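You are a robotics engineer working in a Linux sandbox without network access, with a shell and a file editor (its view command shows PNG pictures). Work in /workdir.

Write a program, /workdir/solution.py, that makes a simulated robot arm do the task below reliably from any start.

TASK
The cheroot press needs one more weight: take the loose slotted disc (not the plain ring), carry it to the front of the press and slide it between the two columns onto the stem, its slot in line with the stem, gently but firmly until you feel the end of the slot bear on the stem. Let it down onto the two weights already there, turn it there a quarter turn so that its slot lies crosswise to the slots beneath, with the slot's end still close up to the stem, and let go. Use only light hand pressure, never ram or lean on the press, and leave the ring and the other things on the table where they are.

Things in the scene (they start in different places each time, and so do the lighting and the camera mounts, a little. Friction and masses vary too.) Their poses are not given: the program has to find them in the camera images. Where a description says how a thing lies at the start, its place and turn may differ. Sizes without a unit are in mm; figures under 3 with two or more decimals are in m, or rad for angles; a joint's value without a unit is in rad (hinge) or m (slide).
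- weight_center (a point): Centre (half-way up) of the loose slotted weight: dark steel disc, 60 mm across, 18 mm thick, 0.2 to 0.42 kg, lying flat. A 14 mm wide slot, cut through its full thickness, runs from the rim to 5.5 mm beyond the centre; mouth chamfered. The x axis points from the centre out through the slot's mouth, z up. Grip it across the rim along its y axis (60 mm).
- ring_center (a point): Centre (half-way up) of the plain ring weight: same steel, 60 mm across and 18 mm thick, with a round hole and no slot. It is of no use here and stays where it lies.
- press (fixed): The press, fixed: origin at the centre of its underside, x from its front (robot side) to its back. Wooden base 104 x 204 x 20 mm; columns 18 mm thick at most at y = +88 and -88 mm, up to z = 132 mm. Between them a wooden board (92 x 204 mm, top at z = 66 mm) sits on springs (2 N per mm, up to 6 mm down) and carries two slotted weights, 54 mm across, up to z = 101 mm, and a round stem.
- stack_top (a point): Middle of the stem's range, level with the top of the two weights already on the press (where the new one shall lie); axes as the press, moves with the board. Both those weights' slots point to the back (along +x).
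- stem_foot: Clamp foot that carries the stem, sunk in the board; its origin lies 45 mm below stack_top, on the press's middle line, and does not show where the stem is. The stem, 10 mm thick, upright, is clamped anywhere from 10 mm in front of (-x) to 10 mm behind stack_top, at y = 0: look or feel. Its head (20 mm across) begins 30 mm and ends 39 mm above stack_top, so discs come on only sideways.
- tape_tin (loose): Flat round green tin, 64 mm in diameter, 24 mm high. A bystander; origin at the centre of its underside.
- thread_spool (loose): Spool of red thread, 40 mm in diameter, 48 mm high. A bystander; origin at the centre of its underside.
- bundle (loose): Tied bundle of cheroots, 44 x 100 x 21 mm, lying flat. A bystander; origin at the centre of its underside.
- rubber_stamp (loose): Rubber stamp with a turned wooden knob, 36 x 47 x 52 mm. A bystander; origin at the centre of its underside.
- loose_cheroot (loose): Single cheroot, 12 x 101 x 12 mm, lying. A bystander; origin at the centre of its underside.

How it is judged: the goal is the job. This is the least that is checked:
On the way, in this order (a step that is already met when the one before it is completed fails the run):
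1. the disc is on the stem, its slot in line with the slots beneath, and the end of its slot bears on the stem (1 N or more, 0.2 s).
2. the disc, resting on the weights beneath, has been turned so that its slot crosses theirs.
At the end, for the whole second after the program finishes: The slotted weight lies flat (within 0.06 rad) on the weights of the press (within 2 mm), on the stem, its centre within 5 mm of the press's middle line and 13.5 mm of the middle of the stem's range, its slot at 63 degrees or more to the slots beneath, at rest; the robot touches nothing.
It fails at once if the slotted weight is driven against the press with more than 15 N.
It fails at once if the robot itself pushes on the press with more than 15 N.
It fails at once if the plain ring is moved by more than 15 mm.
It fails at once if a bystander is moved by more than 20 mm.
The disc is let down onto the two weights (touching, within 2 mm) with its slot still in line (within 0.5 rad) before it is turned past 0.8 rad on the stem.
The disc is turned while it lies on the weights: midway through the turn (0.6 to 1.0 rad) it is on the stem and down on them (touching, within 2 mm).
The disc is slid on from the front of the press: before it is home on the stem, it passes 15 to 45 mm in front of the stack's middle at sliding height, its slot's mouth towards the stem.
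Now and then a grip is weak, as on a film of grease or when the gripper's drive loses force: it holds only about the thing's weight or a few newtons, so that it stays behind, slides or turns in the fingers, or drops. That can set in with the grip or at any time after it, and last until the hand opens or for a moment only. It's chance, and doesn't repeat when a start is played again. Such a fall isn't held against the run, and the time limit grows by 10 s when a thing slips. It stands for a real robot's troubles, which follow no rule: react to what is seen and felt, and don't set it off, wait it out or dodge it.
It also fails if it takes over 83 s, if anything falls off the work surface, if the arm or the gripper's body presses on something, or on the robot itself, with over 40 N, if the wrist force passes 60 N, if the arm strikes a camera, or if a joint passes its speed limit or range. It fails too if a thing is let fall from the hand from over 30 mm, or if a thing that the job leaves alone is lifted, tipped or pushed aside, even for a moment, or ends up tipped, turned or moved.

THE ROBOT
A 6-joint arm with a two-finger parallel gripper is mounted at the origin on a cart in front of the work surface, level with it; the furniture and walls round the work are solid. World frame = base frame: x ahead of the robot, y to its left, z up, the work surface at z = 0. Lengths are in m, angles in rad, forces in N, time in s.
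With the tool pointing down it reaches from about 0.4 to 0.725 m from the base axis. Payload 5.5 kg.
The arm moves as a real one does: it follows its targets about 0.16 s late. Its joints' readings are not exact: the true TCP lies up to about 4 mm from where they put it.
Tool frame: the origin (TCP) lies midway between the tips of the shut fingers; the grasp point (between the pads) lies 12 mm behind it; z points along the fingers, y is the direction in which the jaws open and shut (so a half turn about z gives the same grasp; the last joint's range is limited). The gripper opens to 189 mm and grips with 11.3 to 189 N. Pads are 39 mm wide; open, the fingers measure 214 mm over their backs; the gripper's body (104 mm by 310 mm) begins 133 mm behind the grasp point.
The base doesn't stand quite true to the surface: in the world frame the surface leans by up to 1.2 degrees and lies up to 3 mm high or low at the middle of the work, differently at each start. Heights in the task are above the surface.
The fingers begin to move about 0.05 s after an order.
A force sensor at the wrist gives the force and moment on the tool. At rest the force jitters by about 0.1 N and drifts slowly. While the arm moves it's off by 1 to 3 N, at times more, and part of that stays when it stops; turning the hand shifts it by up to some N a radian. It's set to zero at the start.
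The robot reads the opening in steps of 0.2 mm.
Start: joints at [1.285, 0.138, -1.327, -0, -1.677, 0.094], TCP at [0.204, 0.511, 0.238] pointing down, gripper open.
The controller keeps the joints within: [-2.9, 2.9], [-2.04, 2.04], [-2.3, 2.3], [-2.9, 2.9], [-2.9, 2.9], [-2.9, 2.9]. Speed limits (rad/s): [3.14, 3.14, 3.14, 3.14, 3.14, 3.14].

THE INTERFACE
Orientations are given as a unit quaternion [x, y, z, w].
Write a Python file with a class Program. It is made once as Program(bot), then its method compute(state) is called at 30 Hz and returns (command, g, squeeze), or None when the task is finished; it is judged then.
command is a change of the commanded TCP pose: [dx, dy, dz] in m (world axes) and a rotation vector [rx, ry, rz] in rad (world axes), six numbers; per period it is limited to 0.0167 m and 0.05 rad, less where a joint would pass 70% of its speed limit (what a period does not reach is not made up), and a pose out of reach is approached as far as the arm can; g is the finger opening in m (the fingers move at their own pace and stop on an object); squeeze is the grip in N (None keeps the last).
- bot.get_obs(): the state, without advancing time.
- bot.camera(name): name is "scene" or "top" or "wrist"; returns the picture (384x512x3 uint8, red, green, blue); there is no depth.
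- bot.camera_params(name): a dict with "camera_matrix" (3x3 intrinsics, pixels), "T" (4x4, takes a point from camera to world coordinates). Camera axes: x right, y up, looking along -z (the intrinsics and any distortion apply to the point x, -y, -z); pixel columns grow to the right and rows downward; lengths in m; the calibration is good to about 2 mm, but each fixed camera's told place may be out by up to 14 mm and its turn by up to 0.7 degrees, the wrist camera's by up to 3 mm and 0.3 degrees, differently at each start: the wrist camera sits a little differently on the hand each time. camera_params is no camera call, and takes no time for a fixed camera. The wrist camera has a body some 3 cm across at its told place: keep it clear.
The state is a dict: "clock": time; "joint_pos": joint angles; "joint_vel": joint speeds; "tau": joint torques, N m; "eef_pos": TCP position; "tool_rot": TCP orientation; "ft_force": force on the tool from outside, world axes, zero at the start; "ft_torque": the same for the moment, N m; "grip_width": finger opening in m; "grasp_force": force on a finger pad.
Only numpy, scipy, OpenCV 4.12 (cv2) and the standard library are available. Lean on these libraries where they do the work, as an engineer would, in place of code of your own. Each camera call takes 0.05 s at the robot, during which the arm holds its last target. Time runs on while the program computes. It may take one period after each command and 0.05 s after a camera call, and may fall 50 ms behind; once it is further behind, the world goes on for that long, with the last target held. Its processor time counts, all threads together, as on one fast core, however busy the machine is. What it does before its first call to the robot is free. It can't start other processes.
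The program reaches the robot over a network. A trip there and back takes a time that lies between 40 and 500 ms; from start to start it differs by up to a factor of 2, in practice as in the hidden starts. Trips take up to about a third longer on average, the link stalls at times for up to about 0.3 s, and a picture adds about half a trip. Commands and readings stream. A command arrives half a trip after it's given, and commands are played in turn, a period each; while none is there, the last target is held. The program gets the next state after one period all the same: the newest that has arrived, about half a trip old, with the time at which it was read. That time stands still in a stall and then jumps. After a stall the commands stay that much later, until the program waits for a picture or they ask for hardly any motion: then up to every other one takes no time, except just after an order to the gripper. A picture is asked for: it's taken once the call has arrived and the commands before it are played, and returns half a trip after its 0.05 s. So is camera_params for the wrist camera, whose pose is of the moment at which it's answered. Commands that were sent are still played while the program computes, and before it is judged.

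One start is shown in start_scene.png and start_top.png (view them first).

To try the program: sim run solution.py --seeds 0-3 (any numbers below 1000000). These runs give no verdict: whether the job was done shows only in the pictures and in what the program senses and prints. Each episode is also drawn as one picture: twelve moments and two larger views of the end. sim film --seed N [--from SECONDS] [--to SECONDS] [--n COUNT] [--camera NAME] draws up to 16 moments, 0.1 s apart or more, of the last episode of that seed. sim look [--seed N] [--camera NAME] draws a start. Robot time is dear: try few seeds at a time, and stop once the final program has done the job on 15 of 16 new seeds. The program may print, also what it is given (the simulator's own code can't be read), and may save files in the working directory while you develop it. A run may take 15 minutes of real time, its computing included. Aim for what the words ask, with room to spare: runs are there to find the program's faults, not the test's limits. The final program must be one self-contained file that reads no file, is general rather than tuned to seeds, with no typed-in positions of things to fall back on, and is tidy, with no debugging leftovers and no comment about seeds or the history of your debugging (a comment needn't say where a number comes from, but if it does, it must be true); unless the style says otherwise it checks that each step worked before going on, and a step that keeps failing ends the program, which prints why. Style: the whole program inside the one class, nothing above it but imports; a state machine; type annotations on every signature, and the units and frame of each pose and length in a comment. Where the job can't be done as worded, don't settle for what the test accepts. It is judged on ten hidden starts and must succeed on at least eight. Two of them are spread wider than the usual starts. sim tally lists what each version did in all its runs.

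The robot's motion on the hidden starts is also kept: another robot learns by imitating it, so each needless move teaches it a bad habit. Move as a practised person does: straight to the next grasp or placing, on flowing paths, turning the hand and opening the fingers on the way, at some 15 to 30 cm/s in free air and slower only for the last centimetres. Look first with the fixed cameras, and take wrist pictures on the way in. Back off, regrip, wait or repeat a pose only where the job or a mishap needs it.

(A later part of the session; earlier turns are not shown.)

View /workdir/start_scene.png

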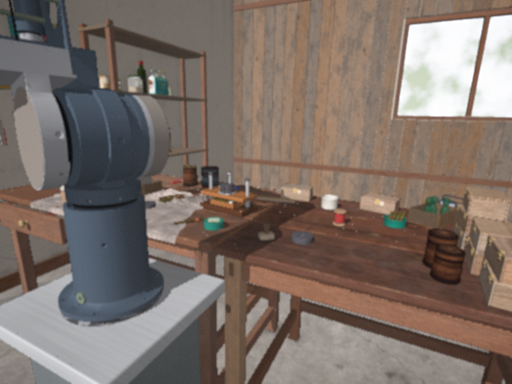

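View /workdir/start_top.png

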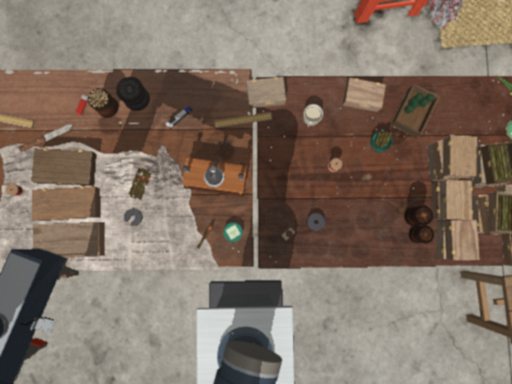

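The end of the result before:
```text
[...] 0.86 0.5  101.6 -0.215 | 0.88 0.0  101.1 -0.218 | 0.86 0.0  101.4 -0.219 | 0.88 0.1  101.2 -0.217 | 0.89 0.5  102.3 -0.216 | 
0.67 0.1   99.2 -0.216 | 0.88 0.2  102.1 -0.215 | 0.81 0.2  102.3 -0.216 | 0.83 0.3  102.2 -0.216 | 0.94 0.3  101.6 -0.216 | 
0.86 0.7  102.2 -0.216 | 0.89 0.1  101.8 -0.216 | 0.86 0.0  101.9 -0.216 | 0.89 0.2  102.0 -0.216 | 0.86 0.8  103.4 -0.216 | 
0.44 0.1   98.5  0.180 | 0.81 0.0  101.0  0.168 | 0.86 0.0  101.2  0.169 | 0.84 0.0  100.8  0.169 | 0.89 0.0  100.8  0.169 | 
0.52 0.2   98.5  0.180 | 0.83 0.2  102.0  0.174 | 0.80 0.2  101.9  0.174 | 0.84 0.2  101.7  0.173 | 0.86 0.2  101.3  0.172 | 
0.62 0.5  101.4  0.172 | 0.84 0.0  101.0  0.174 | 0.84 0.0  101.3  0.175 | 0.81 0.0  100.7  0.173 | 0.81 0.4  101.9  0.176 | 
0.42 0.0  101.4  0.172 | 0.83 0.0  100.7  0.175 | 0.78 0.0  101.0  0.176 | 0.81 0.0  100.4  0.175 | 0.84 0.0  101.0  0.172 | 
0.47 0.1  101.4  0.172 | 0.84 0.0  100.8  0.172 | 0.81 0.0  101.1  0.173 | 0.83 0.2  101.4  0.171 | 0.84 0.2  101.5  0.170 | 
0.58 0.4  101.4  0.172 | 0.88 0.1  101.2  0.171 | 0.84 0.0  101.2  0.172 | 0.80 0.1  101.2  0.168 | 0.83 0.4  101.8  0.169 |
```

```bash
cd /workdir; awk 'length>118{print FILENAME": "FNR": "length}' solution.py; sed -n 1,480p solution.py
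```

```bash
cd /workdir; sed -n '481,$p' solution.py
```

```text
from collections.abc import Callable, Generator
from typing import Any, NamedTuple

import cv2
import numpy as np
from scipy import ndimage
from scipy.interpolate import BSpline
from scipy.optimize import least_squares
from scipy.spatial.transform import Rotation


class Program:
    """Slides the slotted weight onto the stem of the cheroot press and turns it crosswise.

    Lengths are in m, angles in rad, forces in N, times in s. Poses are 4x4 matrices in the
    world (base) frame unless a comment names another frame. A yaw is the heading of a frame's
    x axis about world z. The disc's frame has its origin at its centre and x through the slot's
    mouth; the press's frame has its origin at stack_top and x from its front to its back.

    Each state is a generator that yields one command per period and returns the next state:
      survey -> approach -> locate -> grasp -> carry -> aim -> slide -> feel -> lower -> turn
             -> release -> retreat
    and after a mishap: recover (disc lost), put_back (disc askew), back_out (way blocked),
    regrip (disc slipped on the stem).
    """

    Steps = Generator[np.ndarray, None, Any]
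    # Camera position in a thing's frame (m) -> points on its outline (m) and their tangents.
    Outline = Callable[[np.ndarray], tuple[np.ndarray, np.ndarray]]

    class View(NamedTuple):
        image: np.ndarray   # RGB, float32
        matrix: np.ndarray  # intrinsics, pixels
        pose: np.ndarray    # camera pose, world frame

    class GiveUp(Exception):
        """A step keeps failing; the message says why."""

    RATE = 30.0  # commands per s
    TRIES = 4    # mishaps of one kind that end the program

    # The things, m.
    DISC_RADIUS = 0.030
    DISC_HALF = 0.009                      # half the thickness
    SLOT_HALF = 0.007                      # half the width
    SLOT_END = -0.0055                     # x in the disc's frame
    STEM_RADIUS = 0.005
    HEAD_RADIUS = 0.010
    HEAD_RIM = 0.036                       # z in the press's frame
    STACK_TOP = 0.101                      # above the work surface
    BOARD_TOP = -0.035                     # z in the press's frame
    BOARD_HALF = np.array([0.046, 0.102])  # x, y in the press's frame
    BASE_HALF = np.array([0.052, 0.102])   # x, y in the press's frame

    # The robot, m.
    SHOULDER = np.array([0.0, 0.0, 0.295])  # on the axis of joint 2, world frame
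    ARM_OFFSET = 0.0514                     # from the base axis to the plane of the wrist
    WRIST_LENGTH = 0.478                    # from the axis of joint 5 to the TCP
    SENSOR_LENGTH = 0.283                   # from the force sensor to a held disc's centre
    REACH = (0.33, 0.78)                    # distance from the base axis
    ROLL_LIMIT = 2.84                       # rad, joint 6, with a margin
    # Corners of a red pad as the wrist camera sees it: tool frame, y from the jaw's face.
    PAD = np.array([[0.0185, 0.0009, -0.001], [-0.0185, 0.0009, -0.001],
                    [-0.0185, 0.0009, -0.050], [0.0185, 0.0009, -0.050]])

    # Mixes of red, green and blue in which edges are sought.
    REDNESS = np.array([[1.0], [-1.0], [0.0]])
    YELLOWNESS = np.array([[0.0], [1.2], [-3.0]])  # above zero on the board, lit or shaded
    ANY_COLOUR = np.array([[1 / 3, 1.5], [1 / 3, 0.0], [1 / 3, -1.5]])
    GAMMA = 2.2
    RANGE_SCALE = 0.987  # true range over that got from a thing's size in the picture; checked by touch

    # The job.
    LOOK_OPENING = 0.120   # m
    GRASP_OPENING = 0.080  # m
    SHUT_OPENING = 0.048   # m
    SQUEEZE = 60.0         # N
    LOOK_HEIGHT = 0.075    # m, TCP above the surface, clear of the bystanders
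    CLEAR_HEIGHT = 0.170   # m, TCP above the surface, clear of the press
    GRIP_HEIGHT = 0.005    # m, TCP above the gripped disc's underside
    SKEW_LIMIT = 0.6       # rad, of the grip from the disc's y axis, for the fingers to pass the stem
    STAND_OFF = 0.090      # m, disc in front of the stack's middle before it is slid on
    SLIDE_GAP = 0.0055     # m, disc's underside above the stack while it is slid on
    FEEL_RANGE = 0.008     # m, last part of the slide, made with the wrist alone
    END_PLAY = 0.0011      # m, left between the slot's end and the stem for the turn
    OFF_CENTRE = 0.0022    # m, the most the disc may lie off the hand's axis for the turn
    STIFFNESS = 6000.0     # N/m, of the gripped disc against the stem
    BEAR_FORCE = 2.0       # N, slot's end on the stem, at which the push is halted
    REST_FORCE = 1.5       # N, disc on the stack, at which the lowering is halted
    JAM_FORCE = 6.5        # N, sideways

    def __init__(self, bot: Any) -> None:
        self.bot = bot
        self.obs = bot.get_obs()
        self.stale = 0                   # periods since the last fresh reading
        self.target = self._tcp()        # commanded TCP pose
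        self.parking = self._tcp()       # TCP pose out of the top camera's view of the work
        self.pickup: np.ndarray | None = None  # TCP pose at which the disc was first gripped
        self.opening = float(self.obs["grip_width"])  # commanded, m
        self.lens = np.eye(3)            # wrist camera's intrinsics, pixels
        self.mount: np.ndarray | None = None  # wrist camera's pose, tool frame
        self.reaction = 0.0              # s, from an order until its effect is read
        self.candidates: list[np.ndarray] = []  # likely disc poses, best first
        self.disc = np.eye(4)            # the disc where it was last seen lying
        self.clutter: Program.View | None = None  # tones round a dropped disc
        self.held = np.eye(4)            # the disc in the hand, tool frame
        self.press = np.eye(4)
        self.press_is_rough = True       # so far seen only by the top camera
        self.stem = np.zeros(3)          # stem's axis level with stack_top, m, world frame
        self.free_load = np.zeros(3)     # N, world axes, read with the disc touching nothing
        self.has_borne = False           # the slot's end has been felt on the stem
        self.mishaps: dict[str, int] = {}
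        self.action = self._survey()

    def compute(self, state: dict) -> tuple[np.ndarray, float, float] | None:
        self.stale = self.stale + 1 if state["clock"] == self.obs["clock"] else 0
        self.obs = state
        while True:
            try:
                return next(self.action), self.opening, self.SQUEEZE
            except StopIteration as end:
                if end.value is None:
                    return None
                self.action = end.value()
            except self.GiveUp as reason:
                self._say(f"giving up: {reason}")
                return None

    # ------------------------------------------------------------------ states

    def _survey(self) -> Steps:
        """Find the press and the disc roughly with the top camera."""
        if self.mount is None:
            self._calibrate_wrist()
        told = self.bot.camera_params("top")
        view = self.View(self.bot.camera("top").astype(np.float32), told["camera_matrix"], told["T"])
        press = self._spot_press(view) if self.press_is_rough else self.press
        if press is not None:
            self.press = press
            ahead = np.array([0.55, 0.0, self.DISC_HALF])  # m, middle of the reachable surface
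            self.candidates = self._spot_discs(view, ahead, (0.28, 0.56))[:2]
        if not self.candidates:
            self._mishap("the top camera does not show both the press and a disc")
            yield from self._pause(0.2)
            return self._survey
        return self._approach

    def _approach(self) -> Steps:
        """Swing round to above the disc, turning the hand and setting the fingers on the way."""
        self.disc = self.candidates.pop(0)
        start, end = self.target[:3, 3], self.disc[:3, 3].copy()
        end[2] = self.CLEAR_HEIGHT if self.mishaps or self._near_press(end, end) else self.LOOK_HEIGHT
        arc = self._arc(start, end)
        if start[2] < self.CLEAR_HEIGHT:
            way = [*arc, end]
        elif self._near_press(start, end):
            way = [*arc[1:], end]
        else:
            way = [arc[2], (arc[-1] + end) / 2, end]
        self.opening = self.LOOK_OPENING
        yield from self._glide(way, self._grasp_yaw(), 0.30)
        return self._locate

    def _locate(self) -> Steps:
        """Measure the disc with the wrist camera and make sure that it is the slotted one."""
        view = yield from self._look()
        disc = self._find_lying_disc(view)
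        here = self.target[:3, 3]
        if disc is None:
            self._mishap("the wrist camera shows no slotted disc where it should lie")
            if here[2] < self.CLEAR_HEIGHT - 0.01:
                yield from self._glide([[*here[:2], self.CLEAR_HEIGHT]], self._yaw(self.target), 0.2)
                return self._locate
            return self._approach if self.candidates else self._withdraw
        if self.press_is_rough:
            # The top camera's error is much the same for the press as for the disc.
            self.press[:2, 3] += disc[:2, 3] - self.disc[:2, 3]
            self.press[2, 3] += (disc[2, 3] - self.disc[2, 3]) / 2
            self.press_is_rough = False
        strayed = self.pickup is not None and np.linalg.norm(disc[:2, 3] - self.pickup[:2, 3]) > 0.015
        self.clutter = view._replace(image=self._tones(view.image)) if strayed else None
        self.disc, self.candidates = disc, []
        yaw, above = self._grasp_yaw(), np.array([*disc[:2, 3], here[2]])
        aside = np.linalg.norm(above - here) > 0.045 or abs(self._wrap(yaw - self._yaw(self.target))) > 0.6
        if not aside and here[2] - disc[2, 3] < 0.125:
            return self._grasp
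        # Too far off for a precise measurement: look again on the way in.
        end = disc[:3, 3] + [0, 0, self.LOOK_HEIGHT - self.DISC_HALF]
        if self._near_press(here, above):
            self.opening = self.GRASP_OPENING
            if aside:
                above[2] = self.CLEAR_HEIGHT
                yield from self._glide([[*here[:2], above[2]], above], yaw, 0.2)
        yield from self._glide([above, (above + end) / 2, end], yaw, 0.2, turn_in=0.6)
        return self._locate

    def _grasp(self) -> Steps:
        """Come down round the disc and grip it across the rim."""
        tips = self._grip_point()
        rise = self.target[2, 3] - tips[2]
        unloaded = self._load()
        self.opening = self.GRASP_OPENING

        def struck() -> bool:
            return self._load()[2] - unloaded[2] > 10.0

        way = [tips + [0, 0, 0.8 * rise], tips + [0, 0, 0.4 * rise], tips]
        yield from self._glide(way, self._grasp_yaw(), 0.15, struck, turn_in=0.7)
        yield from self._settle(0.002, struck)
        if struck():
            self._mishap("the fingers met something on the way down")
            return self._recover
        if self.pickup is None:
            self.pickup = self.target.copy()
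        if not (yield from self._grip()):
            return self._recover
        return self._carry if abs(self._yaw(self.held)) < self.SKEW_LIMIT else self._put_back

    def _carry(self) -> Steps:
        """Lift the disc and take it round the near column to the front of the press."""
        ready = self._hand_for(self._point(self.press, [-self.STAND_OFF, 0, 0]), self.SLIDE_GAP + 0.002)
        way = self._way_to_front(self.target[:3, 3], ready[:3, 3])
        yield from self._glide(way[1:], self._yaw(ready), 0.25, self._lost)
        return self._aim

    def _aim(self) -> Steps:
        """Measure the press, the stem and the disc in the hand, all in one picture."""
        view = None if self._lost() else (yield from self._look())
        if self._lost():
            self._mishap("the disc slipped out of the fingers")
            return self._recover
        hand = self._tcp()
        disc, rim, slot = self._fit_disc(view, hand @ self.held, (0.004, 0.004, 0.06, 0.1))
        if rim < 0.6 or slot < 0.45:
            self.held[2, 3] += 0.02  # m, it may hang this much lower
            self._mishap("the disc is not in the fingers as it was gripped")
            return self._put_back
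        self.held = np.linalg.inv(hand) @ disc
        tilt = np.arccos(disc[2, 2])
        self._say(f"disc held at {np.round(self.held[:3, 3] * 1e3, 1)} mm in the tool frame, tilt {tilt:.3f} rad")
        if tilt > 0.11 or self.held[2, 3] > 0.004 or abs(self.held[0, 3]) > 0.007:
            self._mishap("the disc has shifted in the fingers")
            return self._put_back
        if not self._measure_press(view):
            self._mishap("the wrist camera does not show the press and its stem")
            yield from self._glide([self.target[:3, 3] - 0.012 * self.press[:3, 0]], self._yaw(self.target), 0.1)
            return self._aim
        return self._slide

    def _slide(self) -> Steps:
        """Line the slot up with the stem and slide the disc on until it is nearly home."""
        ahead = self.press[:3, 0]
        nearly = self._hand_for(self._home() - self.FEEL_RANGE * ahead, self.SLIDE_GAP)
        end = nearly[:3, 3]
        length = (end - self.target[:3, 3]) @ ahead
        self.free_load = self._load()

        def blocked() -> bool:
            return self._lost() or self._push() > 3.0 or self._side_force() > self.JAM_FORCE

        way = [end - share * length * ahead for share in (0.85, 0.65, 0.3)] + [end + self._lead()]
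        yield from self._glide(way, self._yaw(nearly), 0.055, blocked, turn_in=0.4)
        if self._lost():
            self._mishap("the disc slipped out of the fingers")
            return self._recover
        if blocked():
            self._mishap("the disc met something on its way onto the stem")
            return self._back_out
        return self._feel

    def _feel(self) -> Steps:
        """Ease the disc forward until the end of its slot bears on the stem."""
        ahead = self.press[:3, 0]
        creep = 0.0007 / self.reaction  # m/s, for 0.7 mm of overshoot
        self.has_borne = False
        self.free_load[2] = self._load()[2]
        drag = 0.0  # N, felt while the slot's end is still clear of the stem
        firm = 0    # periods for which it has borne
        while firm < 0.35 * self.RATE:
            ordered, reached = ((self._point(hand, self.held[:3, 3]) - self._home()) @ ahead
                                for hand in (self.target, self._tcp()))  # m, past home
            push = self._push()
            if self._lost() or ordered > 0.005:
                self._mishap("the stem was not felt at the end of the slot")
                return self._recover if self._lost() else self._lower
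            if reached < -0.002:
                drag = max(push, 0.0)
            if drag > 4.0:
                self._mishap("the disc met something on its way onto the stem")
                return self._back_out
            firm = firm + (self.stale == 0) if push > drag + self.BEAR_FORCE else 0
            speed = np.clip((-ordered - 0.001) / 0.15, creep, 0.015)
            yield self._command(self._nudged(ahead * (0.0 if firm or self.stale > 1 else speed / self.RATE)))
        self.has_borne = True
        slip = reached - push / self.STIFFNESS
        self._say(f"the slot's end bears with {push:.1f} N, {slip * 1e3:.1f} mm past its expected place")
        if slip > 0.0015:
            self.held[:3, 3] -= slip * self.target[:3, :3].T @ ahead
        return self._lower

    def _lower(self) -> Steps:
        """Let the disc down onto the stack, easing it off the stem on the way."""
        ahead = self.press[:3, 0]
        strain = (self.target[:3, 3] - self.obs["eef_pos"]) @ ahead + self._side_force() / self.STIFFNESS
        ease = max(strain, 0.0) + 0.0004  # m still to be drawn back
        creep = 0.001 / self.reaction                # m/s, for 1 mm of overshoot
        support = []                                 # N, net of the friction on the stem
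        while True:
            gap = self._point(self.target, self.held[:3, 3])[2] - self.DISC_HALF - self.stem[2]
            support.append(self._load()[2] - self.free_load[2] - 0.3 * self._side_force())
            if np.mean(support[-3:]) > self.REST_FORCE + (2.5 if gap > 0.002 else 0.0):
                break
            if gap < -0.007:
                self._mishap("the stack was not felt beneath the disc")
                return self._release
            down = 0.0 if self.stale > 1 else (2.5 * creep if gap > 0.0015 else creep) / self.RATE
            back = min(ease, 0.3 * down)
            ease -= back
            yield self._command(self._nudged(-back * ahead - [0, 0, down]))
        self._say(f"the disc rests on the stack, let down {-gap * 1e3:.1f} mm below its expected top")
        return self._turn if self.has_borne and abs(self.held[0, 3]) < self.OFF_CENTRE else self._release

    def _turn(self) -> Steps:
        """Turn the disc on the stack, about the hand's own axis, until its slot is crosswise."""
        turned = self._wrap(self._yaw(self.target @ self.held) - self._yaw(self.press))
        sense = np.sign(turned) if abs(turned) > 0.3 else self._turn_sense()
        angle = sense * np.pi / 2 - turned
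        angles = angle * np.r_[0.0, self._profile(abs(angle) / 1.1, 0.35)]
        periods = np.arange(len(angles))
        period = 0.0
        give = 0.003  # m, that the hand may still yield to the stem
        for _ in range(int(6 * self.RATE)):
            side = self._side_force()
            if period > periods[-1] + 0.15 * self.RATE and (side < 2.5 or give <= 0):
                break
            if side > self.JAM_FORCE + 2.0:
                self._mishap("the disc binds on the stem")
                break
            pace = np.interp(side, [2.0, 5.0], [1.0, 0.2])
            step = np.diff(np.interp([period, period + pace], periods, angles))[0]
            period += pace
            shift = np.clip(0.0007 * (side - 1.8) / self.RATE, 0.0, max(give, 0.0))
            give -= shift
            away = (self._load() - self.free_load) * [1, 1, 0] / max(side, 1.0)
            yield self._command(self._nudged(shift * away) @ self._pose(np.zeros(3), -step))
        return self._release

    def _release(self) -> Steps:
        """Let go of the disc on the stack and see how it lies."""
        yield from self._open()
        view = self._wrist_view()
        disc = self._find_disc_on_stem(view)
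        if disc is None:
            self._mishap("the disc is not seen on the stem")
            return self._recover
        self.disc = disc
        self._measure_stem(view, np.array([*self.stem[:2], disc[2, 3] - self.DISC_HALF]), (0.004, 0.004))
        turned = abs(self._wrap(self._yaw(disc) - self._yaw(self.press)))
        self._say(f"the slot lies at {np.degrees(turned):.0f} deg to those beneath, "
                  f"its end {self._end_gap() * 1e3:.1f} mm from the stem")
        if self.has_borne and abs(turned - np.pi / 2) < 0.2 and self._end_gap() < 0.003:
            return self._retreat
        self._mishap("the disc is on the stem but not yet close up and crosswise")
        return self._regrip

    def _retreat(self) -> Steps:
        """Lift the open hand clear of the press."""
        yield from self._glide([self.target[:3, 3] + [0, 0, 0.07]], self._yaw(self.target), 0.2)
        yield from self._settle(0.01)
        self._say("done")
        return None

    def _regrip(self) -> Steps:
        """Grip the disc afresh where it lies on the stack and take up the job from there."""
        yield from self._glide([self._grip_point()], self._yaw(self.disc), 0.02)
        yield from self._settle(0.0008)
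        self.free_load = self._load()
        if not (yield from self._grip()):
            return self._release
        if abs(self._wrap(self._yaw(self.disc) - self._yaw(self.press))) < 0.4:
            # Still in line: raise it and run up to the stem again.
            raised = self._hand_for(self.stem - 0.004 * self.press[:3, 0], self.SLIDE_GAP)
            yield from self._glide([raised[:3, 3]], self._yaw(raised), 0.01)
            yield from self._glide([raised[:3, 3] - 0.016 * self.press[:3, 0]], self._yaw(raised), 0.025)
            yield from self._settle(0.001)
            return self._slide
        closing = max(self._end_gap() - self.END_PLAY, 0.0) * self.disc[:3, 0]
        yield from self._glide([self.target[:3, 3] + closing], self._yaw(self.target), 0.002,
                               lambda: self._side_force() > 4.0)
        return self._turn

    def _back_out(self) -> Steps:
        """Draw the disc straight back off the stem."""
        ahead = self.press[:3, 0]
        length = (self.target[:3, 3] - self.press[:3, 3]) @ ahead + self.STAND_OFF
        yield from self._glide([self.target[:3, 3] - length * ahead], self._yaw(self.target), 0.04)
        return self._aim

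    def _put_back(self) -> Steps:
        """Set the disc down where it was first picked up, to grip it afresh."""
        self._mishap("the disc has to be set down and gripped afresh")
        tilt = np.arccos(min(abs(self.held[2, 2]), 1.0))
        hang = self.held[2, 3] + self.DISC_HALF - self.GRIP_HEIGHT + self.DISC_RADIUS * np.sin(tilt)  # m
        above = self.pickup[:3, 3] + [0, 0, max(hang, 0.0) + 0.003]
        front = self._point(self.press, [-self.STAND_OFF, 0, 0.015])
        way = self._way_to_front(self.target[:3, 3], front)[1:-1] + self._way_to_front(above, front)[-2::-1]
        yield from self._glide(way, self._yaw(self.pickup), 0.2, self._lost)
        yield from self._settle(0.0015, self._lost)
        unloaded = self._load()
        depth = self.target[2, 3] - self.pickup[2, 3]
        if not self._lost():
            yield from self._glide([self.target[:3, 3] - [0, 0, depth]], self._yaw(self.target), 0.005,
                                   lambda: self._load()[2] - unloaded[2] > 2.0)
        return self._recover

    def _recover(self) -> Steps:
        """Open the hand and bring it above the place where the disc left it."""
        spot, here = self.obs["eef_pos"].copy(), self.target[:3, 3]
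        if self.pickup is not None:
            self.disc = self._pose([*spot[:2], self.pickup[2, 3]], self._yaw(self.target))
        if not self._lost():
            yield from self._open()
        by_press = self._near_press(spot, here)
        self.opening = self.GRASP_OPENING
        spot[2] = self.CLEAR_HEIGHT if by_press else max(here[2], self.disc[2, 3] + self.LOOK_HEIGHT)
        yield from self._glide([[*here[:2], spot[2]], spot], self._yaw(self.target), 0.2)
        self.opening = self.LOOK_OPENING
        return self._locate

    def _withdraw(self) -> Steps:
        """Swing the arm out of the top camera's view of the work."""
        end = self.parking[:3, 3]
        yield from self._glide([*self._arc(self.target[:3, 3], end)[1:-1], end], self._yaw(self.parking), 0.30)
        yield from self._settle(0.02)
        return self._survey

    # ------------------------------------------------------------------ planning

    def _grasp_yaw(self) -> float:
        """Hand yaw nearest to the slot's that joint 6 allows and that leaves the fingers room.

        A dropped disc may have to be taken at any angle, and then set down and gripped afresh.
        """
        centre, slot = self.disc[:3, 3], self._yaw(self.disc)
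        facing = self._facing(centre)
        skews = 0.02 * (np.arange(-25, 26) if self.clutter is None else np.arange(-157, 158))
        rolls = self._wrap(facing - slot - skews)
        # Ground covered by the open fingers: m, from the disc's centre, in the hand's axes.
        ground = np.array([[x, side * (self.GRASP_OPENING / 2 + y), -self.DISC_HALF / 2]
                           for x in np.linspace(-0.02, 0.02, 5) for y in (0.003, 0.017) for side in (-1, 1)])
        fingers = np.array([self._point(self._pose(centre, slot + skew), ground) for skew in skews])
        room = self._press_distance(fingers).min(axis=1)  # m
        cost = (np.where(np.abs(skews) <= 0.5, np.abs(skews), 1.0) + 0.1 * np.abs(rolls - self.obs["joint_pos"][5])
                + 400 * np.maximum(0.007 - room, 0.0))
        if self.clutter is not None:
            hues = self._sample(self.clutter, fingers)[..., 1:]
            cost += 5 * (np.abs(hues - np.median(hues, axis=(0, 1))).sum(axis=-1) > 0.6).mean(axis=1)
        best = np.where(np.abs(rolls) <= self.ROLL_LIMIT, cost, np.inf).argmin()
        if self.clutter is not None and room[best] < 0:
            raise self.GiveUp("the disc has fallen where the press leaves the fingers no room")
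        return facing - rolls[best]

    def _grip_point(self) -> np.ndarray:
        """TCP position for gripping the disc where it lies; m, world frame."""
        return self._point(self.disc, [0.0, 0.0, self.GRIP_HEIGHT - self.DISC_HALF])

    def _arc(self, start: np.ndarray, end: np.ndarray) -> np.ndarray:
        """Control points round the base from above start to above end, clear of the press; m, world."""
        ends = np.array([start, end])
        radius, bearing, height = np.linspace(*np.c_[np.hypot(ends[:, 0], ends[:, 1]),
                                                     np.arctan2(ends[:, 1], ends[:, 0]),
                                                     np.maximum(ends[:, 2], self.CLEAR_HEIGHT)], 5).T
        return np.c_[radius * np.cos(bearing), radius * np.sin(bearing), height]

    def _way_to_front(self, start: np.ndarray, front: np.ndarray) -> list[np.ndarray]:
        """Control points up from start, round the near column, to the press's front; m, world frame."""
        top = np.array([*start[:2], front[2]])
        way = [start, (start + top) / 2, top]
        x, y, _ = self._point(np.linalg.inv(self.press), start)
        if x > -0.07:
```

```text
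            corner = self._point(self.press, [-0.10, np.copysign(min(0.2, abs(y) + 0.04), y), 0])
            way.append(np.array([*corner[:2], front[2]]))
        return [*way, front]

    def _turn_sense(self) -> float:
        """The way round (+1 is anticlockwise from above) that keeps joint 6 nearer its middle."""
        yaw = self._yaw(self.press) + self._yaw(self.held)
        return 1.0 if self._wrap(self._facing(self.stem) - yaw) > 0 else -1.0

    def _lead(self) -> np.ndarray:
        """Sideways shift in the slot's play (m, world axes) that the quarter turn makes into END_PLAY."""
        axis_ahead = -self.held[:2, 3] @ self.held[:2, 0]  # m, hand's axis along the disc's x
        wanted = self.SLOT_END + self.STEM_RADIUS + self.END_PLAY
        return -self._turn_sense() * np.clip(wanted - axis_ahead, -0.001, 0.001) * self.press[:3, 1]

    def _end_gap(self) -> float:
        """From the end of the lying disc's slot to the stem, m."""
        return self._point(np.linalg.inv(self.disc), self.stem)[0] - self.STEM_RADIUS - self.SLOT_END

    def _home(self) -> np.ndarray:
        """Below the disc's centre when its slot's end touches the stem; m, world frame."""
        return self.stem - (self.SLOT_END + self.STEM_RADIUS) * self.press[:3, 0]

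    def _hand_for(self, spot: np.ndarray, gap: float) -> np.ndarray:
        """TCP pose that holds the disc, slot in line with the press, gap (m) above spot (m, world)."""
        hand = self._hand_pose(np.zeros(3), self._yaw(self.press) + self._yaw(self.held))
        hand[:3, 3] = spot + [0, 0, gap + self.DISC_HALF] - hand[:3, :3] @ self.held[:3, 3]
        return hand

    def _press_distance(self, points: np.ndarray) -> np.ndarray:
        """Level distance (m) of world points from the press's footprint; negative over it."""
        outside = np.abs(self._point(np.linalg.inv(self.press), points)[..., :2]) - self.BASE_HALF
        return np.linalg.norm(np.maximum(outside, 0), axis=-1) + np.minimum(outside.max(axis=-1), 0)

    def _near_press(self, start: np.ndarray, end: np.ndarray) -> bool:
        """Whether the open hand could touch the press on a line from start to end (m, world frame)."""
        return self._press_distance(np.linspace(start, end, 20)).min() < 0.10

    def _facing(self, position: np.ndarray) -> float:
        """Hand yaw at which joint 6 is zero, for a TCP position (m, world frame)."""
        return np.arctan2(position[1], position[0]) + np.arcsin(self.ARM_OFFSET / np.hypot(*position[:2]))

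    # ------------------------------------------------------------------ moving and feeling

    def _command(self, pose: np.ndarray) -> np.ndarray:
        """The command that takes the commanded TCP pose to pose."""
        turn = Rotation.from_matrix(pose[:3, :3] @ self.target[:3, :3].T).as_rotvec()
        shift = pose[:3, 3] - self.target[:3, 3]
        self.target = pose
        return np.r_[shift, turn]

    def _profile(self, cruise: float, ramp: float) -> np.ndarray:
        """Share of a move done after each period, given its time at full speed and a ramp's (s)."""
        duration = max(cruise + ramp, 1.5 * ramp)
        count = int(np.ceil(duration * self.RATE))
        time = (np.arange(count) + 0.5) / count * duration
        speed = np.sin(np.minimum(np.minimum(time, duration - time) / ramp, 1.0) * np.pi / 2) ** 2
        return np.cumsum(speed) / speed.sum()

    def _glide(self, way: list, yaw: float, speed: float,
               stop: Callable[[], bool] = lambda: False, turn_in: float = 1.0) -> Steps:
        """Follow a spline with control points way (m, world frame) at speed (m/s) unless stopped.

        The hand comes upright and to yaw within the first share turn_in of the way.
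        """
        points = np.vstack([self.target[:3, 3], *way])
        degree = min(3, len(points) - 1)
        knots = np.r_[[0] * degree, np.linspace(0, 1, len(points) - degree + 1), [1] * degree]
        curve = BSpline(knots, points, degree)(np.linspace(0, 1, 200))
        along = np.r_[0, np.cumsum(np.linalg.norm(np.diff(curve, axis=0), axis=1))]
        # Joint 6 is what is interpolated, so that it stays within its range.
        first = self._wrap(self._facing(points[0]) - self._yaw(self.target))
        last = self._wrap(self._facing(points[-1]) - yaw)
        upright = self._hand_pose(points[0], self._yaw(self.target))
        lean = Rotation.from_matrix(self.target[:3, :3] @ upright[:3, :3].T).as_rotvec()
        sweep = abs(self._facing(points[-1]) - last - self._facing(points[0]) + first)
        cruise = max(along[-1] / speed, sweep / 1.25 / turn_in, abs(last - first) / 1.8 / turn_in)
        for share in self._profile(cruise, 0.4):
            if stop():
                return
            position = np.array([np.interp(share * along[-1], along, axis) for axis in curve.T])
            turned = min(share / turn_in, 1.0)
            pose = self._hand_pose(position, self._facing(position) - first - turned * (last - first))
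            pose[:3, :3] = Rotation.from_rotvec((1 - turned) * lean).as_matrix() @ pose[:3, :3]
            yield self._command(pose)

    def _nudged(self, shift: np.ndarray) -> np.ndarray:
        """The commanded TCP pose after a small shift (m, world axes) that leaves the elbow still.

        The joints have much friction, so one that reverses in contact lags by millimetres.
        Pushing with joint 5 and lowering with joint 2 needs no reversal and barely tips the hand.
        """
        position, up = self.target[:3, 3], np.array([0.0, 0.0, 1.0])
        facing = self._facing(position)
        axis = np.array([-np.sin(facing), np.cos(facing), 0.0])  # of joints 2 and 5, world axes
        levers = np.c_[np.cross(up, position), np.cross(axis, position - self.SHOULDER),
                       np.cross(axis, self.WRIST_LENGTH * up)]
        _, shoulder, wrist = np.linalg.solve(levers, shift)
        pose = self.target.copy()
        pose[:3, :3] = Rotation.from_rotvec((shoulder - wrist) * axis).as_matrix() @ pose[:3, :3]
        pose[:3, 3] += shift
        return pose

    def _pause(self, limit: float, until: Callable[[], bool] = lambda: False) -> Steps:
        """Hold still until a condition is met, at most for limit (s)."""
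        for _ in range(int(limit * self.RATE)):
            if until():
                return
            yield np.zeros(6)

    def _settle(self, within: float, stop: Callable[[], bool] = lambda: False) -> Steps:
        """Let the arm come to within a distance (m) of its target."""
        def there() -> bool:
            return stop() or np.linalg.norm(self.obs["eef_pos"] - self.target[:3, 3]) < within

        yield from self._pause(1.2 + self.reaction, there)

    def _grip(self) -> Steps:
        """Shut the fingers on the disc, again if the grip is weak; returns whether they have it."""
        def firm() -> bool:
            width_error = abs(self.obs["grip_width"] - 2 * self.DISC_RADIUS)
            return width_error < 0.004 and self.obs["grasp_force"] > 0.5 * self.SQUEEZE

        while True:
            self.opening = self.SHUT_OPENING
            yield from self._pause(0.7 + self.reaction, firm)
            if firm():
                self.held = np.linalg.inv(self._tcp()) @ self.disc
                self.held[1, 3] = 0.0
                return True
            self._mishap("the fingers did not get a firm grip on the disc")
            if abs(self.obs["grip_width"] - 2 * self.DISC_RADIUS) > 0.004:
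                return False
            yield from self._open()

    def _open(self) -> Steps:
        """Open the fingers clear of the disc."""
        self.opening = self.GRASP_OPENING
        yield from self._pause(1.0 + self.reaction, lambda: self.obs["grip_width"] > self.GRASP_OPENING - 0.008)

    def _lost(self) -> bool:
        """Whether the fingers have shut on nothing."""
        return self.obs["grip_width"] < 2 * self.DISC_RADIUS - 0.007

    def _load(self) -> np.ndarray:
        """Force at the held disc (N, world axes); sideways from the moment, which drifts less."""
        moment = self.obs["ft_torque"] / self.SENSOR_LENGTH
        return np.array([-moment[1], moment[0], self.obs["ft_force"][2]])

    def _push(self) -> float:
        """Force with which the held disc presses towards the back of the press, N."""
        return float((self.free_load - self._load()) @ self.press[:3, 0])

    def _side_force(self) -> float:
        """Level contact force on the held disc, N."""
        return float(np.linalg.norm((self._load() - self.free_load)[:2]))

    def _mishap(self, what: str) -> None:
        self._say(what)
        self.mishaps[what] = self.mishaps.get(what, 0) + 1
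        if self.mishaps[what] >= self.TRIES:
            raise self.GiveUp(f"{what} ({self.TRIES} times)")

    def _say(self, text: str) -> None:
        print(f"{self.obs['clock']:5.1f} s: {text}")

    # ------------------------------------------------------------------ seeing

    def _look(self) -> Steps:
        """Let the arm arrive; returns a wrist view."""
        yield from self._settle(0.0015)
        return self._wrist_view()

    def _wrist_view(self) -> View:
        image = self.bot.camera("wrist").astype(np.float32)
        self.obs = self.bot.get_obs()
        return self.View(image, self.lens, self._tcp() @ self.mount)

    def _calibrate_wrist(self) -> None:
        """Correct the wrist camera's told mount by where it sees the open fingers' red pads."""
        asked = self.bot.get_obs()["clock"]
        told = self.bot.camera_params("wrist")
        self.reaction = float(np.clip(self.bot.get_obs()["clock"] - asked, 0.08, 0.6)) + 0.2
        self.lens, self.mount = told["camera_matrix"], np.linalg.inv(self._tcp()) @ told["T"]
        image = self._wrist_view().image
        corners = self.PAD + [0, self.obs["grip_width"] / 2, 0]
        pads = [self._polygon(corners, 7), self._polygon(corners[::-1] * [1, -1, 1], 7)]
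        points, tangents = np.concatenate(pads, axis=1)
        # Fitted in the camera's frame, in which the mount's errors are independent.
        to_camera = np.linalg.inv(self.mount)
        outline = self._point(to_camera, points), tangents @ to_camera[:3, :3].T
        error, found = self._fit(self.View(image, self.lens, np.eye(4)), self.REDNESS, np.eye(4), lambda _: outline,
                                 [0.0018] * 3 + [0.003] * 3, (7, 3, 2), gamma=1.0)
        if found.mean() < 0.6:
            raise self.GiveUp("the wrist camera does not show the fingers' pads")
        self.mount = self.mount @ np.linalg.inv(error)

    def _spot_press(self, view: View) -> np.ndarray | None:
        """Rough pose of the press: dark weights on a bright plate in the middle of a board."""
        step = 0.003  # m per map cell
        tones = view._replace(image=self._tones(view.image))
        grid = self._grid(np.array([0.6, 0.0, self.STACK_TOP + self.BOARD_TOP]), (0.27, 0.45), step)
        plan = self._sample(tones, grid)
        radius = np.linalg.norm(self._grid(np.zeros(3), (0.048, 0.048), step), axis=-1)
        bright = np.select([radius < 0.011, radius < 0.027, radius < 0.035], [0.3, -1.0, 1.0], 0.3)
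        score = np.zeros(plan.shape[:2])
        for channel, template in enumerate([bright, radius > 0.035]):
            padded = np.pad(plan[..., channel], len(radius) // 2, mode="edge")
            template = cv2.GaussianBlur(template.astype(np.float32), (0, 0), 1)
            score += cv2.matchTemplate(padded, template, cv2.TM_CCOEFF_NORMED)
        border, tangents = self._board_outline(np.zeros(3))
        outward = np.cross(tangents, [0, 0, 1])
        yaws = np.arange(-0.9, 0.9, 0.02)
        best, best_score = None, 1.4
        for cell in self._peaks(score, 0.6, 10):
            poses = [self._pose(grid[cell] - [0, 0, self.BOARD_TOP], yaw) for yaw in yaws]
            inner, outer = (self._sample(tones, np.array([self._point(p, border + d * outward) for p in poses]))
                            for d in (-0.006, 0.007))
            edge = np.clip((inner - outer) @ [1.0, 0.5, 0.0] / 0.3, -1, 1).mean(axis=1)
            edge = ndimage.gaussian_filter1d(edge, 1.5) * (np.median(inner[..., 1], axis=1) > 0.7)
            if score[cell] + 2 * edge.max() > best_score:
                best, best_score = poses[edge.argmax()], score[cell] + 2 * edge.max()
        return best

    def _spot_discs(self, view: View, centre: np.ndarray, half: tuple[float, float]) -> list[np.ndarray]:
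        """Rough poses of the grey discs within half (m, x and y) of centre (m, world), slotted first."""
        step = 0.003  # m per map cell
        tones = view._replace(image=self._tones(view.image))
        grid = self._grid(centre + [0, 0, self.DISC_HALF / 2], half, step)
        margin = 13   # cells
        plan = self._sample(tones, self._grid(grid.mean(axis=(0, 1)), np.add(half, margin * step), step))

        def circle(radius: float) -> np.ndarray:
            cells = margin + np.rint(self._circle(radius / step, np.arange(16) * np.pi / 8)[0]).astype(int)
            return np.stack([plan[i:i + grid.shape[0], j:j + grid.shape[1]] for i, j, _ in cells])

        inside, outside = circle(0.021), circle(0.037)
        colour = np.median(inside, axis=0)
        mottle = np.sort(np.abs(inside - colour).sum(axis=-1), axis=0)[:11].mean(axis=0)
        contrast = np.sort(np.abs(outside - colour).sum(axis=-1), axis=0)[:8].mean(axis=0)
        light, warm, green = np.moveaxis(colour, -1, 0)
        distance = np.hypot(grid[..., 0], grid[..., 1])
        score = ndimage.gaussian_filter(contrast / (mottle + 0.06), 1) * (
            (light < 5.3) & (np.abs(warm) < 0.5) & (np.abs(green) < 0.35)
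            & (distance > self.REACH[0]) & (distance < self.REACH[1])
            & (np.linalg.norm(grid[..., :2] - self.press[:2, 3], axis=-1) > 0.045))
        discs = []
        for cell in self._peaks(score, 1.2, 5):
            pose, slot = self._spot_slot(tones, grid[cell] - [0, 0, self.DISC_HALF / 2])
            discs.append((min(score[cell], 6.0) * min(0.1 + slot / contrast[cell], 0.8), pose))
        return [pose for _, pose in sorted(discs, key=lambda disc: -disc[0])]

    def _spot_slot(self, tones: View, centre: np.ndarray) -> tuple[np.ndarray, float]:
        """Pose of a disc at centre (m, world) and its slot's contrast with the steel on both sides."""
        probes = np.array([[x, y, 0.0] for y in (0.0, -0.013, 0.013) for x in np.linspace(0.010, 0.022, 6)])
        poses = [self._pose(centre, yaw) for yaw in np.arange(120) * np.pi / 60]
        slot, right, left = np.split(self._sample(tones, np.array([self._point(p, probes) for p in poses])), 3, 1)
        contrast = np.minimum(np.abs(slot - right).sum(axis=-1), np.abs(slot - left).sum(axis=-1))
        contrast = ndimage.gaussian_filter1d(contrast.mean(axis=1), 2.5, mode="wrap")
        return poses[contrast.argmax()], contrast.max() - np.median(contrast)

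    def _find_lying_disc(self, view: View) -> np.ndarray | None:
        """Exact pose of the slotted disc if it lies near where it is thought to, flat or propped up."""
        within = 0.06 if self.pickup is None else 0.18  # m
        guesses = self._spot_discs(view, self.disc[:3, 3], (within, within))[:3]
        for tilt in (0.015, 0.3):
            for guess in guesses:
                disc, rim, slot = self._fit_disc(view, guess, (0.01, 0.012, tilt, 0.2))
                if rim > 0.65 and slot > 0.45 and self._press_distance(disc[:3, 3]) > 0:
                    return disc
        return None

    def _find_disc_on_stem(self, view: View) -> np.ndarray | None:
        """Exact pose of the disc if it lies on the stack between the open fingers.

        In shadow the slot is hard to see where steel lies beneath it, so it is taken to have
        followed the hand unless its walls show far better at some angle short of that.
        """
        expected = self._tcp() @ self.held
        centre = [*(expected[:2, 3] + self.stem[:2]) / 2, self.stem[2] + self.DISC_HALF - 0.0015]
        disc, rim, _ = self._fit_disc(view, self._pose(centre, self._yaw(expected)), (0.003, 0.002, 0.015, 0.01))
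        if rim < 0.45:
            return None
        turned = self._wrap(self._yaw(expected) - self._yaw(self.press))
        yaws = self._yaw(expected) - np.sign(turned) * np.arange(0.0, abs(turned) + 0.1, 0.04)
        walls = np.array([self._wall_contrast(view, self._pose(disc[:3, 3], yaw)) for yaw in yaws])
        best = walls.argmax() if walls.max() > 1.5 * walls[:4].max() + 1.0 else 0
        return self._pose(disc[:3, 3], yaws[best])

    def _wall_contrast(self, view: View, disc: np.ndarray) -> float:
        """Grey levels by which the fainter of the slot's two top edges shows for a disc's pose."""
        strip = self._grid(np.array([0.017, 0.0, self.DISC_HALF]), (0.007, 0.0095), 0.0005)
        across = np.median(self._sample(view, self._point(disc, strip)).mean(axis=2), axis=0)
        steps = np.abs(across[3:] - across[:-3])
        return min(steps[:7].max(), steps[-7:].max())

    def _fit_disc(self, view: View, guess: np.ndarray,
                  spread: tuple[float, float, float, float]) -> tuple[np.ndarray, float, float]:
        """Fit the disc to a view; returns its pose and the shares of its rim and slot that were seen.

        spread is the guess's uncertainty: level (m), in height (m), in tilt and in yaw (rad).
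        """
        level, height, tilt, yaw = spread
        pose, found = self._fit(view, self.ANY_COLOUR, guess, self._disc_outline,
                                [level, level, height, tilt, tilt, yaw], (5, 3, 2, 1.5))
        return self._ranged(view, pose), found[:48].mean(), found[48:].mean()

    def _ranged(self, view: View, pose: np.ndarray) -> np.ndarray:
        """A pose fitted by size, moved along its line of sight to the true range."""
        pose = pose.copy()
        pose[:3, 3] += (1 - self.RANGE_SCALE) * (view.pose[:3, 3] - pose[:3, 3])
        return pose

    def _measure_press(self, view: View) -> bool:
        """Update the poses of the press and its stem from a wrist view; returns whether it worked."""
        yellowness = view._replace(image=np.log((view.image[..., 1] + 8) / (view.image[..., 2] + 8)))
        border, tangents = self._board_outline(np.zeros(3))
        outward = np.cross(tangents, [0, 0, 1])
        shifts = self._grid(np.zeros(3), (0.036, 0.036), 0.003).reshape(-1, 1, 3)
        inner, outer = (self._sample(yellowness, self._point(self.press, shifts + border + d * outward))
                        for d in (-0.004, 0.004))
        guess = self.press @ self._pose(shifts[np.clip(inner - outer, -0.2, 0.2).mean(axis=(1, 2)).argmax(), 0], 0)
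        press, found = self._fit(view, self.YELLOWNESS, guess, self._board_outline,
                                 [0.01, 0.01, 0.015, 0.01, 0.01, 0.1], (9, 4, 2))
        if found.mean() < 0.6:
            return False
        board = self._ranged(view, press @ self._pose([0, 0, self.BOARD_TOP], 0))[:3, 3]
        self.press = self._pose(board - [0, 0, self.BOARD_TOP], self._yaw(press))
        return self._measure_stem(view, self.press[:3, 3], (0.013, 0.003))

    def _measure_stem(self, view: View, near: np.ndarray, half: tuple[float, float]) -> bool:
        """Update the stem from its head, sought within half (m, press's x and y) of near (m, world)."""
        rim, tangents = self._circle(self.HEAD_RADIUS, np.arange(32) * np.pi / 16)
        outward = np.cross(tangents, [0, 0, 1])
        frame = self._pose(near + [0, 0, self.HEAD_RIM], self._yaw(self.press))
        spots = self._grid(np.zeros(3), half, 0.0005).reshape(-1, 1, 3)
        inner, outer = (self._sample(view, self._point(frame, spots + rim + d * outward)) for d in (-0.001, 0.001))
        spot = spots[np.minimum(np.abs(inner - outer), 25).mean(axis=(1, 2)).argmax(), 0]
        head, found = self._fit(view, self.ANY_COLOUR, frame @ self._pose(spot, 0), lambda _: (rim, tangents),
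                                [0.002, 0.002] + [1e-4] * 4, (2, 1.5))
        if found.mean() > 0.5:
            self.stem = head[:3, 3] - [0, 0, self.HEAD_RIM]
        return found.mean() > 0.5

    def _fit(self, view: View, mix: np.ndarray, guess: np.ndarray, outline: Outline, spread: list[float],
             reaches: tuple[float, ...], gamma: float = GAMMA) -> tuple[np.ndarray, np.ndarray]:
        """Fit a thing's outline to a picture's edges; returns its pose and which points found one.

        spread is the guess's uncertainty along (m) and about (rad) its own axes. Edges are sought
        within each of reaches (pixels) in turn; in a one-channel mix they must fall outward.
        """
        def posed(change: np.ndarray) -> np.ndarray:
            moved = np.eye(4)
            moved[:3, 3], turn = np.split(change[:6] * spread, 2)
            moved[:3, :3] = cv2.Rodrigues(turn)[0]
            return guess @ moved

        def misfit(change: np.ndarray) -> np.ndarray:
            miss = self._project(view, self._point(posed(change), points)) - edges
            return (miss * normals).sum(axis=1) - 0.4 * change[6]

        def residuals(change: np.ndarray) -> np.ndarray:
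            error = misfit(change) / (0.2 * reach)
            return np.r_[weights * np.sign(error) * np.sqrt(np.log1p(error ** 2)), change]

        light = (view.image / 255) ** gamma  # blur shifts an edge unless it is found in linear light
        # Fitted: the pose's change and how far bevels and glare shrink the outline, over their spreads.
        change = np.r_[np.zeros(6), 0.5]
        for reach in reaches:
            pose = posed(change)
            points, tangents = outline(self._point(np.linalg.inv(pose), view.pose[:3, 3]))
            pixels = self._project(view, self._point(pose, points))
            along = self._project(view, self._point(pose, points + 1e-4 * tangents)) - pixels
            normals = along[:, ::-1] * [-1, 1] / np.linalg.norm(along, axis=1, keepdims=True)
            offsets = np.arange(-reach - 1.0, reach + 1.01, 0.25)
            profile = self._remap(light, pixels[:, None] + offsets[:, None] * normals[:, None])
            levels = 255 / gamma * (profile.mean(axis=(1, 2), keepdims=True) + 1e-3) ** (1 / gamma - 1)
            slope = -4 * levels * ndimage.gaussian_filter1d(profile @ mix, 2.0, axis=1, order=1, mode="nearest")
            slope = np.maximum(slope[..., 0], 0) if slope.shape[2] == 1 else np.linalg.norm(slope, axis=2)
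            crest = (slope == ndimage.maximum_filter1d(slope, 5, axis=1)) & (np.abs(offsets) <= reach)
            best = np.clip((crest * slope / (1 + (offsets / reach) ** 2)).argmax(axis=1), 1, len(offsets) - 2)
            before, peak, after = (slope[np.arange(len(best)), best + k] for k in (-1, 0, 1))
            refined = np.clip((after - before) / (2 * (2 * peak - before - after) + 1e-6), -1, 1)
            edges = pixels + (offsets[best] + 0.25 * refined)[:, None] * normals
            weights = crest[np.arange(len(best)), best] * np.minimum(peak / 8.0, 1.0)
            change = least_squares(residuals, change, bounds=([-np.inf] * 6 + [0.0], np.inf),
                                   xtol=1e-3, ftol=1e-3).x
        return posed(change), (weights > 0.3) & (np.abs(misfit(change)) < 0.8)

    def _disc_outline(self, eye: np.ndarray) -> tuple[np.ndarray, np.ndarray]:
        """The disc's silhouette from eye (m, disc's frame): 48 points of the rim, then the slot."""
        mouth, end, half = 0.025, self.SLOT_END, self.SLOT_HALF
        slot = self._polygon(np.array([[mouth, -half, 0], [end, -half, 0], [end, half, 0], [mouth, half, 0]]), 8)
        points, tangents = np.concatenate([self._circle(self.DISC_RADIUS, np.linspace(0.42, 2 * np.pi - 0.42, 48)),
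                                           slot[:, [*range(8), 10, 11, 12, 13, *range(16, 24)]]], axis=1)
        wall_shows = ((eye - points) * np.cross(tangents, [0, 0, 1])).sum(axis=1) > 0
        points[:, 2] = np.where(wall_shows, -self.DISC_HALF, self.DISC_HALF)
        return points, tangents

    def _board_outline(self, eye: np.ndarray) -> tuple[np.ndarray, np.ndarray]:
        """The border of the board's top (m, press's frame), the same from any eye above it."""
        corners = np.array([[1, -1], [1, 1], [-1, 1], [-1, -1]]) * self.BOARD_HALF
        return tuple(self._polygon(np.c_[corners, [self.BOARD_TOP] * 4], 16))

    # ------------------------------------------------------------------ geometry

    def _tcp(self) -> np.ndarray:
        """The TCP's pose as last read."""
        pose = np.eye(4)
        pose[:3, :3] = Rotation.from_quat(self.obs["tool_rot"]).as_matrix()
        pose[:3, 3] = self.obs["eef_pos"]
        return pose

    def _sample(self, view: View, points: np.ndarray) -> np.ndarray:
        """The picture's values at a 2-D array of points (m, world frame)."""
        return self._remap(view.image, self._project(view, points))

    def _hand_pose(self, position: np.ndarray, yaw: float) -> np.ndarray:
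        """TCP pose pointing down at position (m, world frame)."""
        return self._pose(position, yaw) @ np.diag([1.0, -1.0, -1.0, 1.0])

    @staticmethod
    def _pose(position: np.ndarray, yaw: float) -> np.ndarray:
        """Level pose at position (m), in the frame in which position is given."""
        c, s = np.cos(yaw), np.sin(yaw)
        return np.array([[c, -s, 0, position[0]], [s, c, 0, position[1]], [0, 0, 1, position[2]], [0, 0, 0, 1]])

    @staticmethod
    def _point(pose: np.ndarray, points: np.ndarray) -> np.ndarray:
        """Points (m) given in the frame of pose, in the frame in which pose is given."""
        return np.asarray(points) @ pose[:3, :3].T + pose[:3, 3]

    @staticmethod
    def _yaw(pose: np.ndarray) -> float:
        return float(np.arctan2(pose[1, 0], pose[0, 0]))

    @staticmethod
    def _wrap(angle: float) -> float:
        return (angle + np.pi) % (2 * np.pi) - np.pi

    @staticmethod
    def _project(view: View, points: np.ndarray) -> np.ndarray:
        """Pixels (column, row) of points (m, world frame)."""
        rays = ((points - view.pose[:3, 3]) @ view.pose[:3, :3] * [1, -1, -1]) @ view.matrix.T
        return rays[..., :2] / rays[..., 2:]

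    @staticmethod
    def _remap(image: np.ndarray, pixels: np.ndarray) -> np.ndarray:
        values = cv2.remap(image, pixels.astype(np.float32), None, cv2.INTER_LINEAR,
                           borderMode=cv2.BORDER_REPLICATE)
        return values.reshape(*pixels.shape[:2], -1)

    @staticmethod
    def _tones(image: np.ndarray) -> np.ndarray:
        """Log lightness, warmth and greenness; the last two hardly change in shadow."""
        red, green, blue = np.moveaxis(np.log(image + 8), -1, 0)
        return np.dstack([(red + green + blue) / 3, 1.5 * (red - blue), 3 * green - 1.5 * (red + blue)])

    @staticmethod
    def _grid(centre: np.ndarray, half: tuple[float, float], step: float) -> np.ndarray:
        """Level grid of points out to half (x, y) round centre; m, in the frame of centre."""
        x, y = (np.arange(-round(h / step), round(h / step) + 1) * step for h in half)
        return centre + np.stack(np.meshgrid(x, y, [0.0], indexing="ij"), axis=-1)[:, :, 0]

    @staticmethod
    def _peaks(score: np.ndarray, least: float, count: int) -> list[tuple[int, int]]:
        """Cells of the highest local maxima of a map."""
        cells = np.argwhere((score == ndimage.maximum_filter(score, 15)) & (score > least))
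        return sorted(map(tuple, cells), key=lambda cell: -score[cell])[:count]

    @staticmethod
    def _circle(radius: float, angles: np.ndarray) -> np.ndarray:
        """Points and anticlockwise tangents of a level circle round the origin."""
        c, s, zero = np.cos(angles), np.sin(angles), np.zeros(len(angles))
        return np.array([radius * np.c_[c, s, zero], np.c_[-s, c, zero]])

    @staticmethod
    def _polygon(corners: np.ndarray, count: int) -> np.ndarray:
        """Points and tangents along a polygon's sides, count to a side, clear of the corners."""
        sides = np.roll(corners, -1, axis=0) - corners
        points = corners[:, None] + np.linspace(0.12, 0.88, count)[:, None] * sides[:, None]
        tangents = np.repeat(sides / np.linalg.norm(sides, axis=1, keepdims=True), count, axis=0)
        return np.array([points.reshape(-1, 3), tangents])
```

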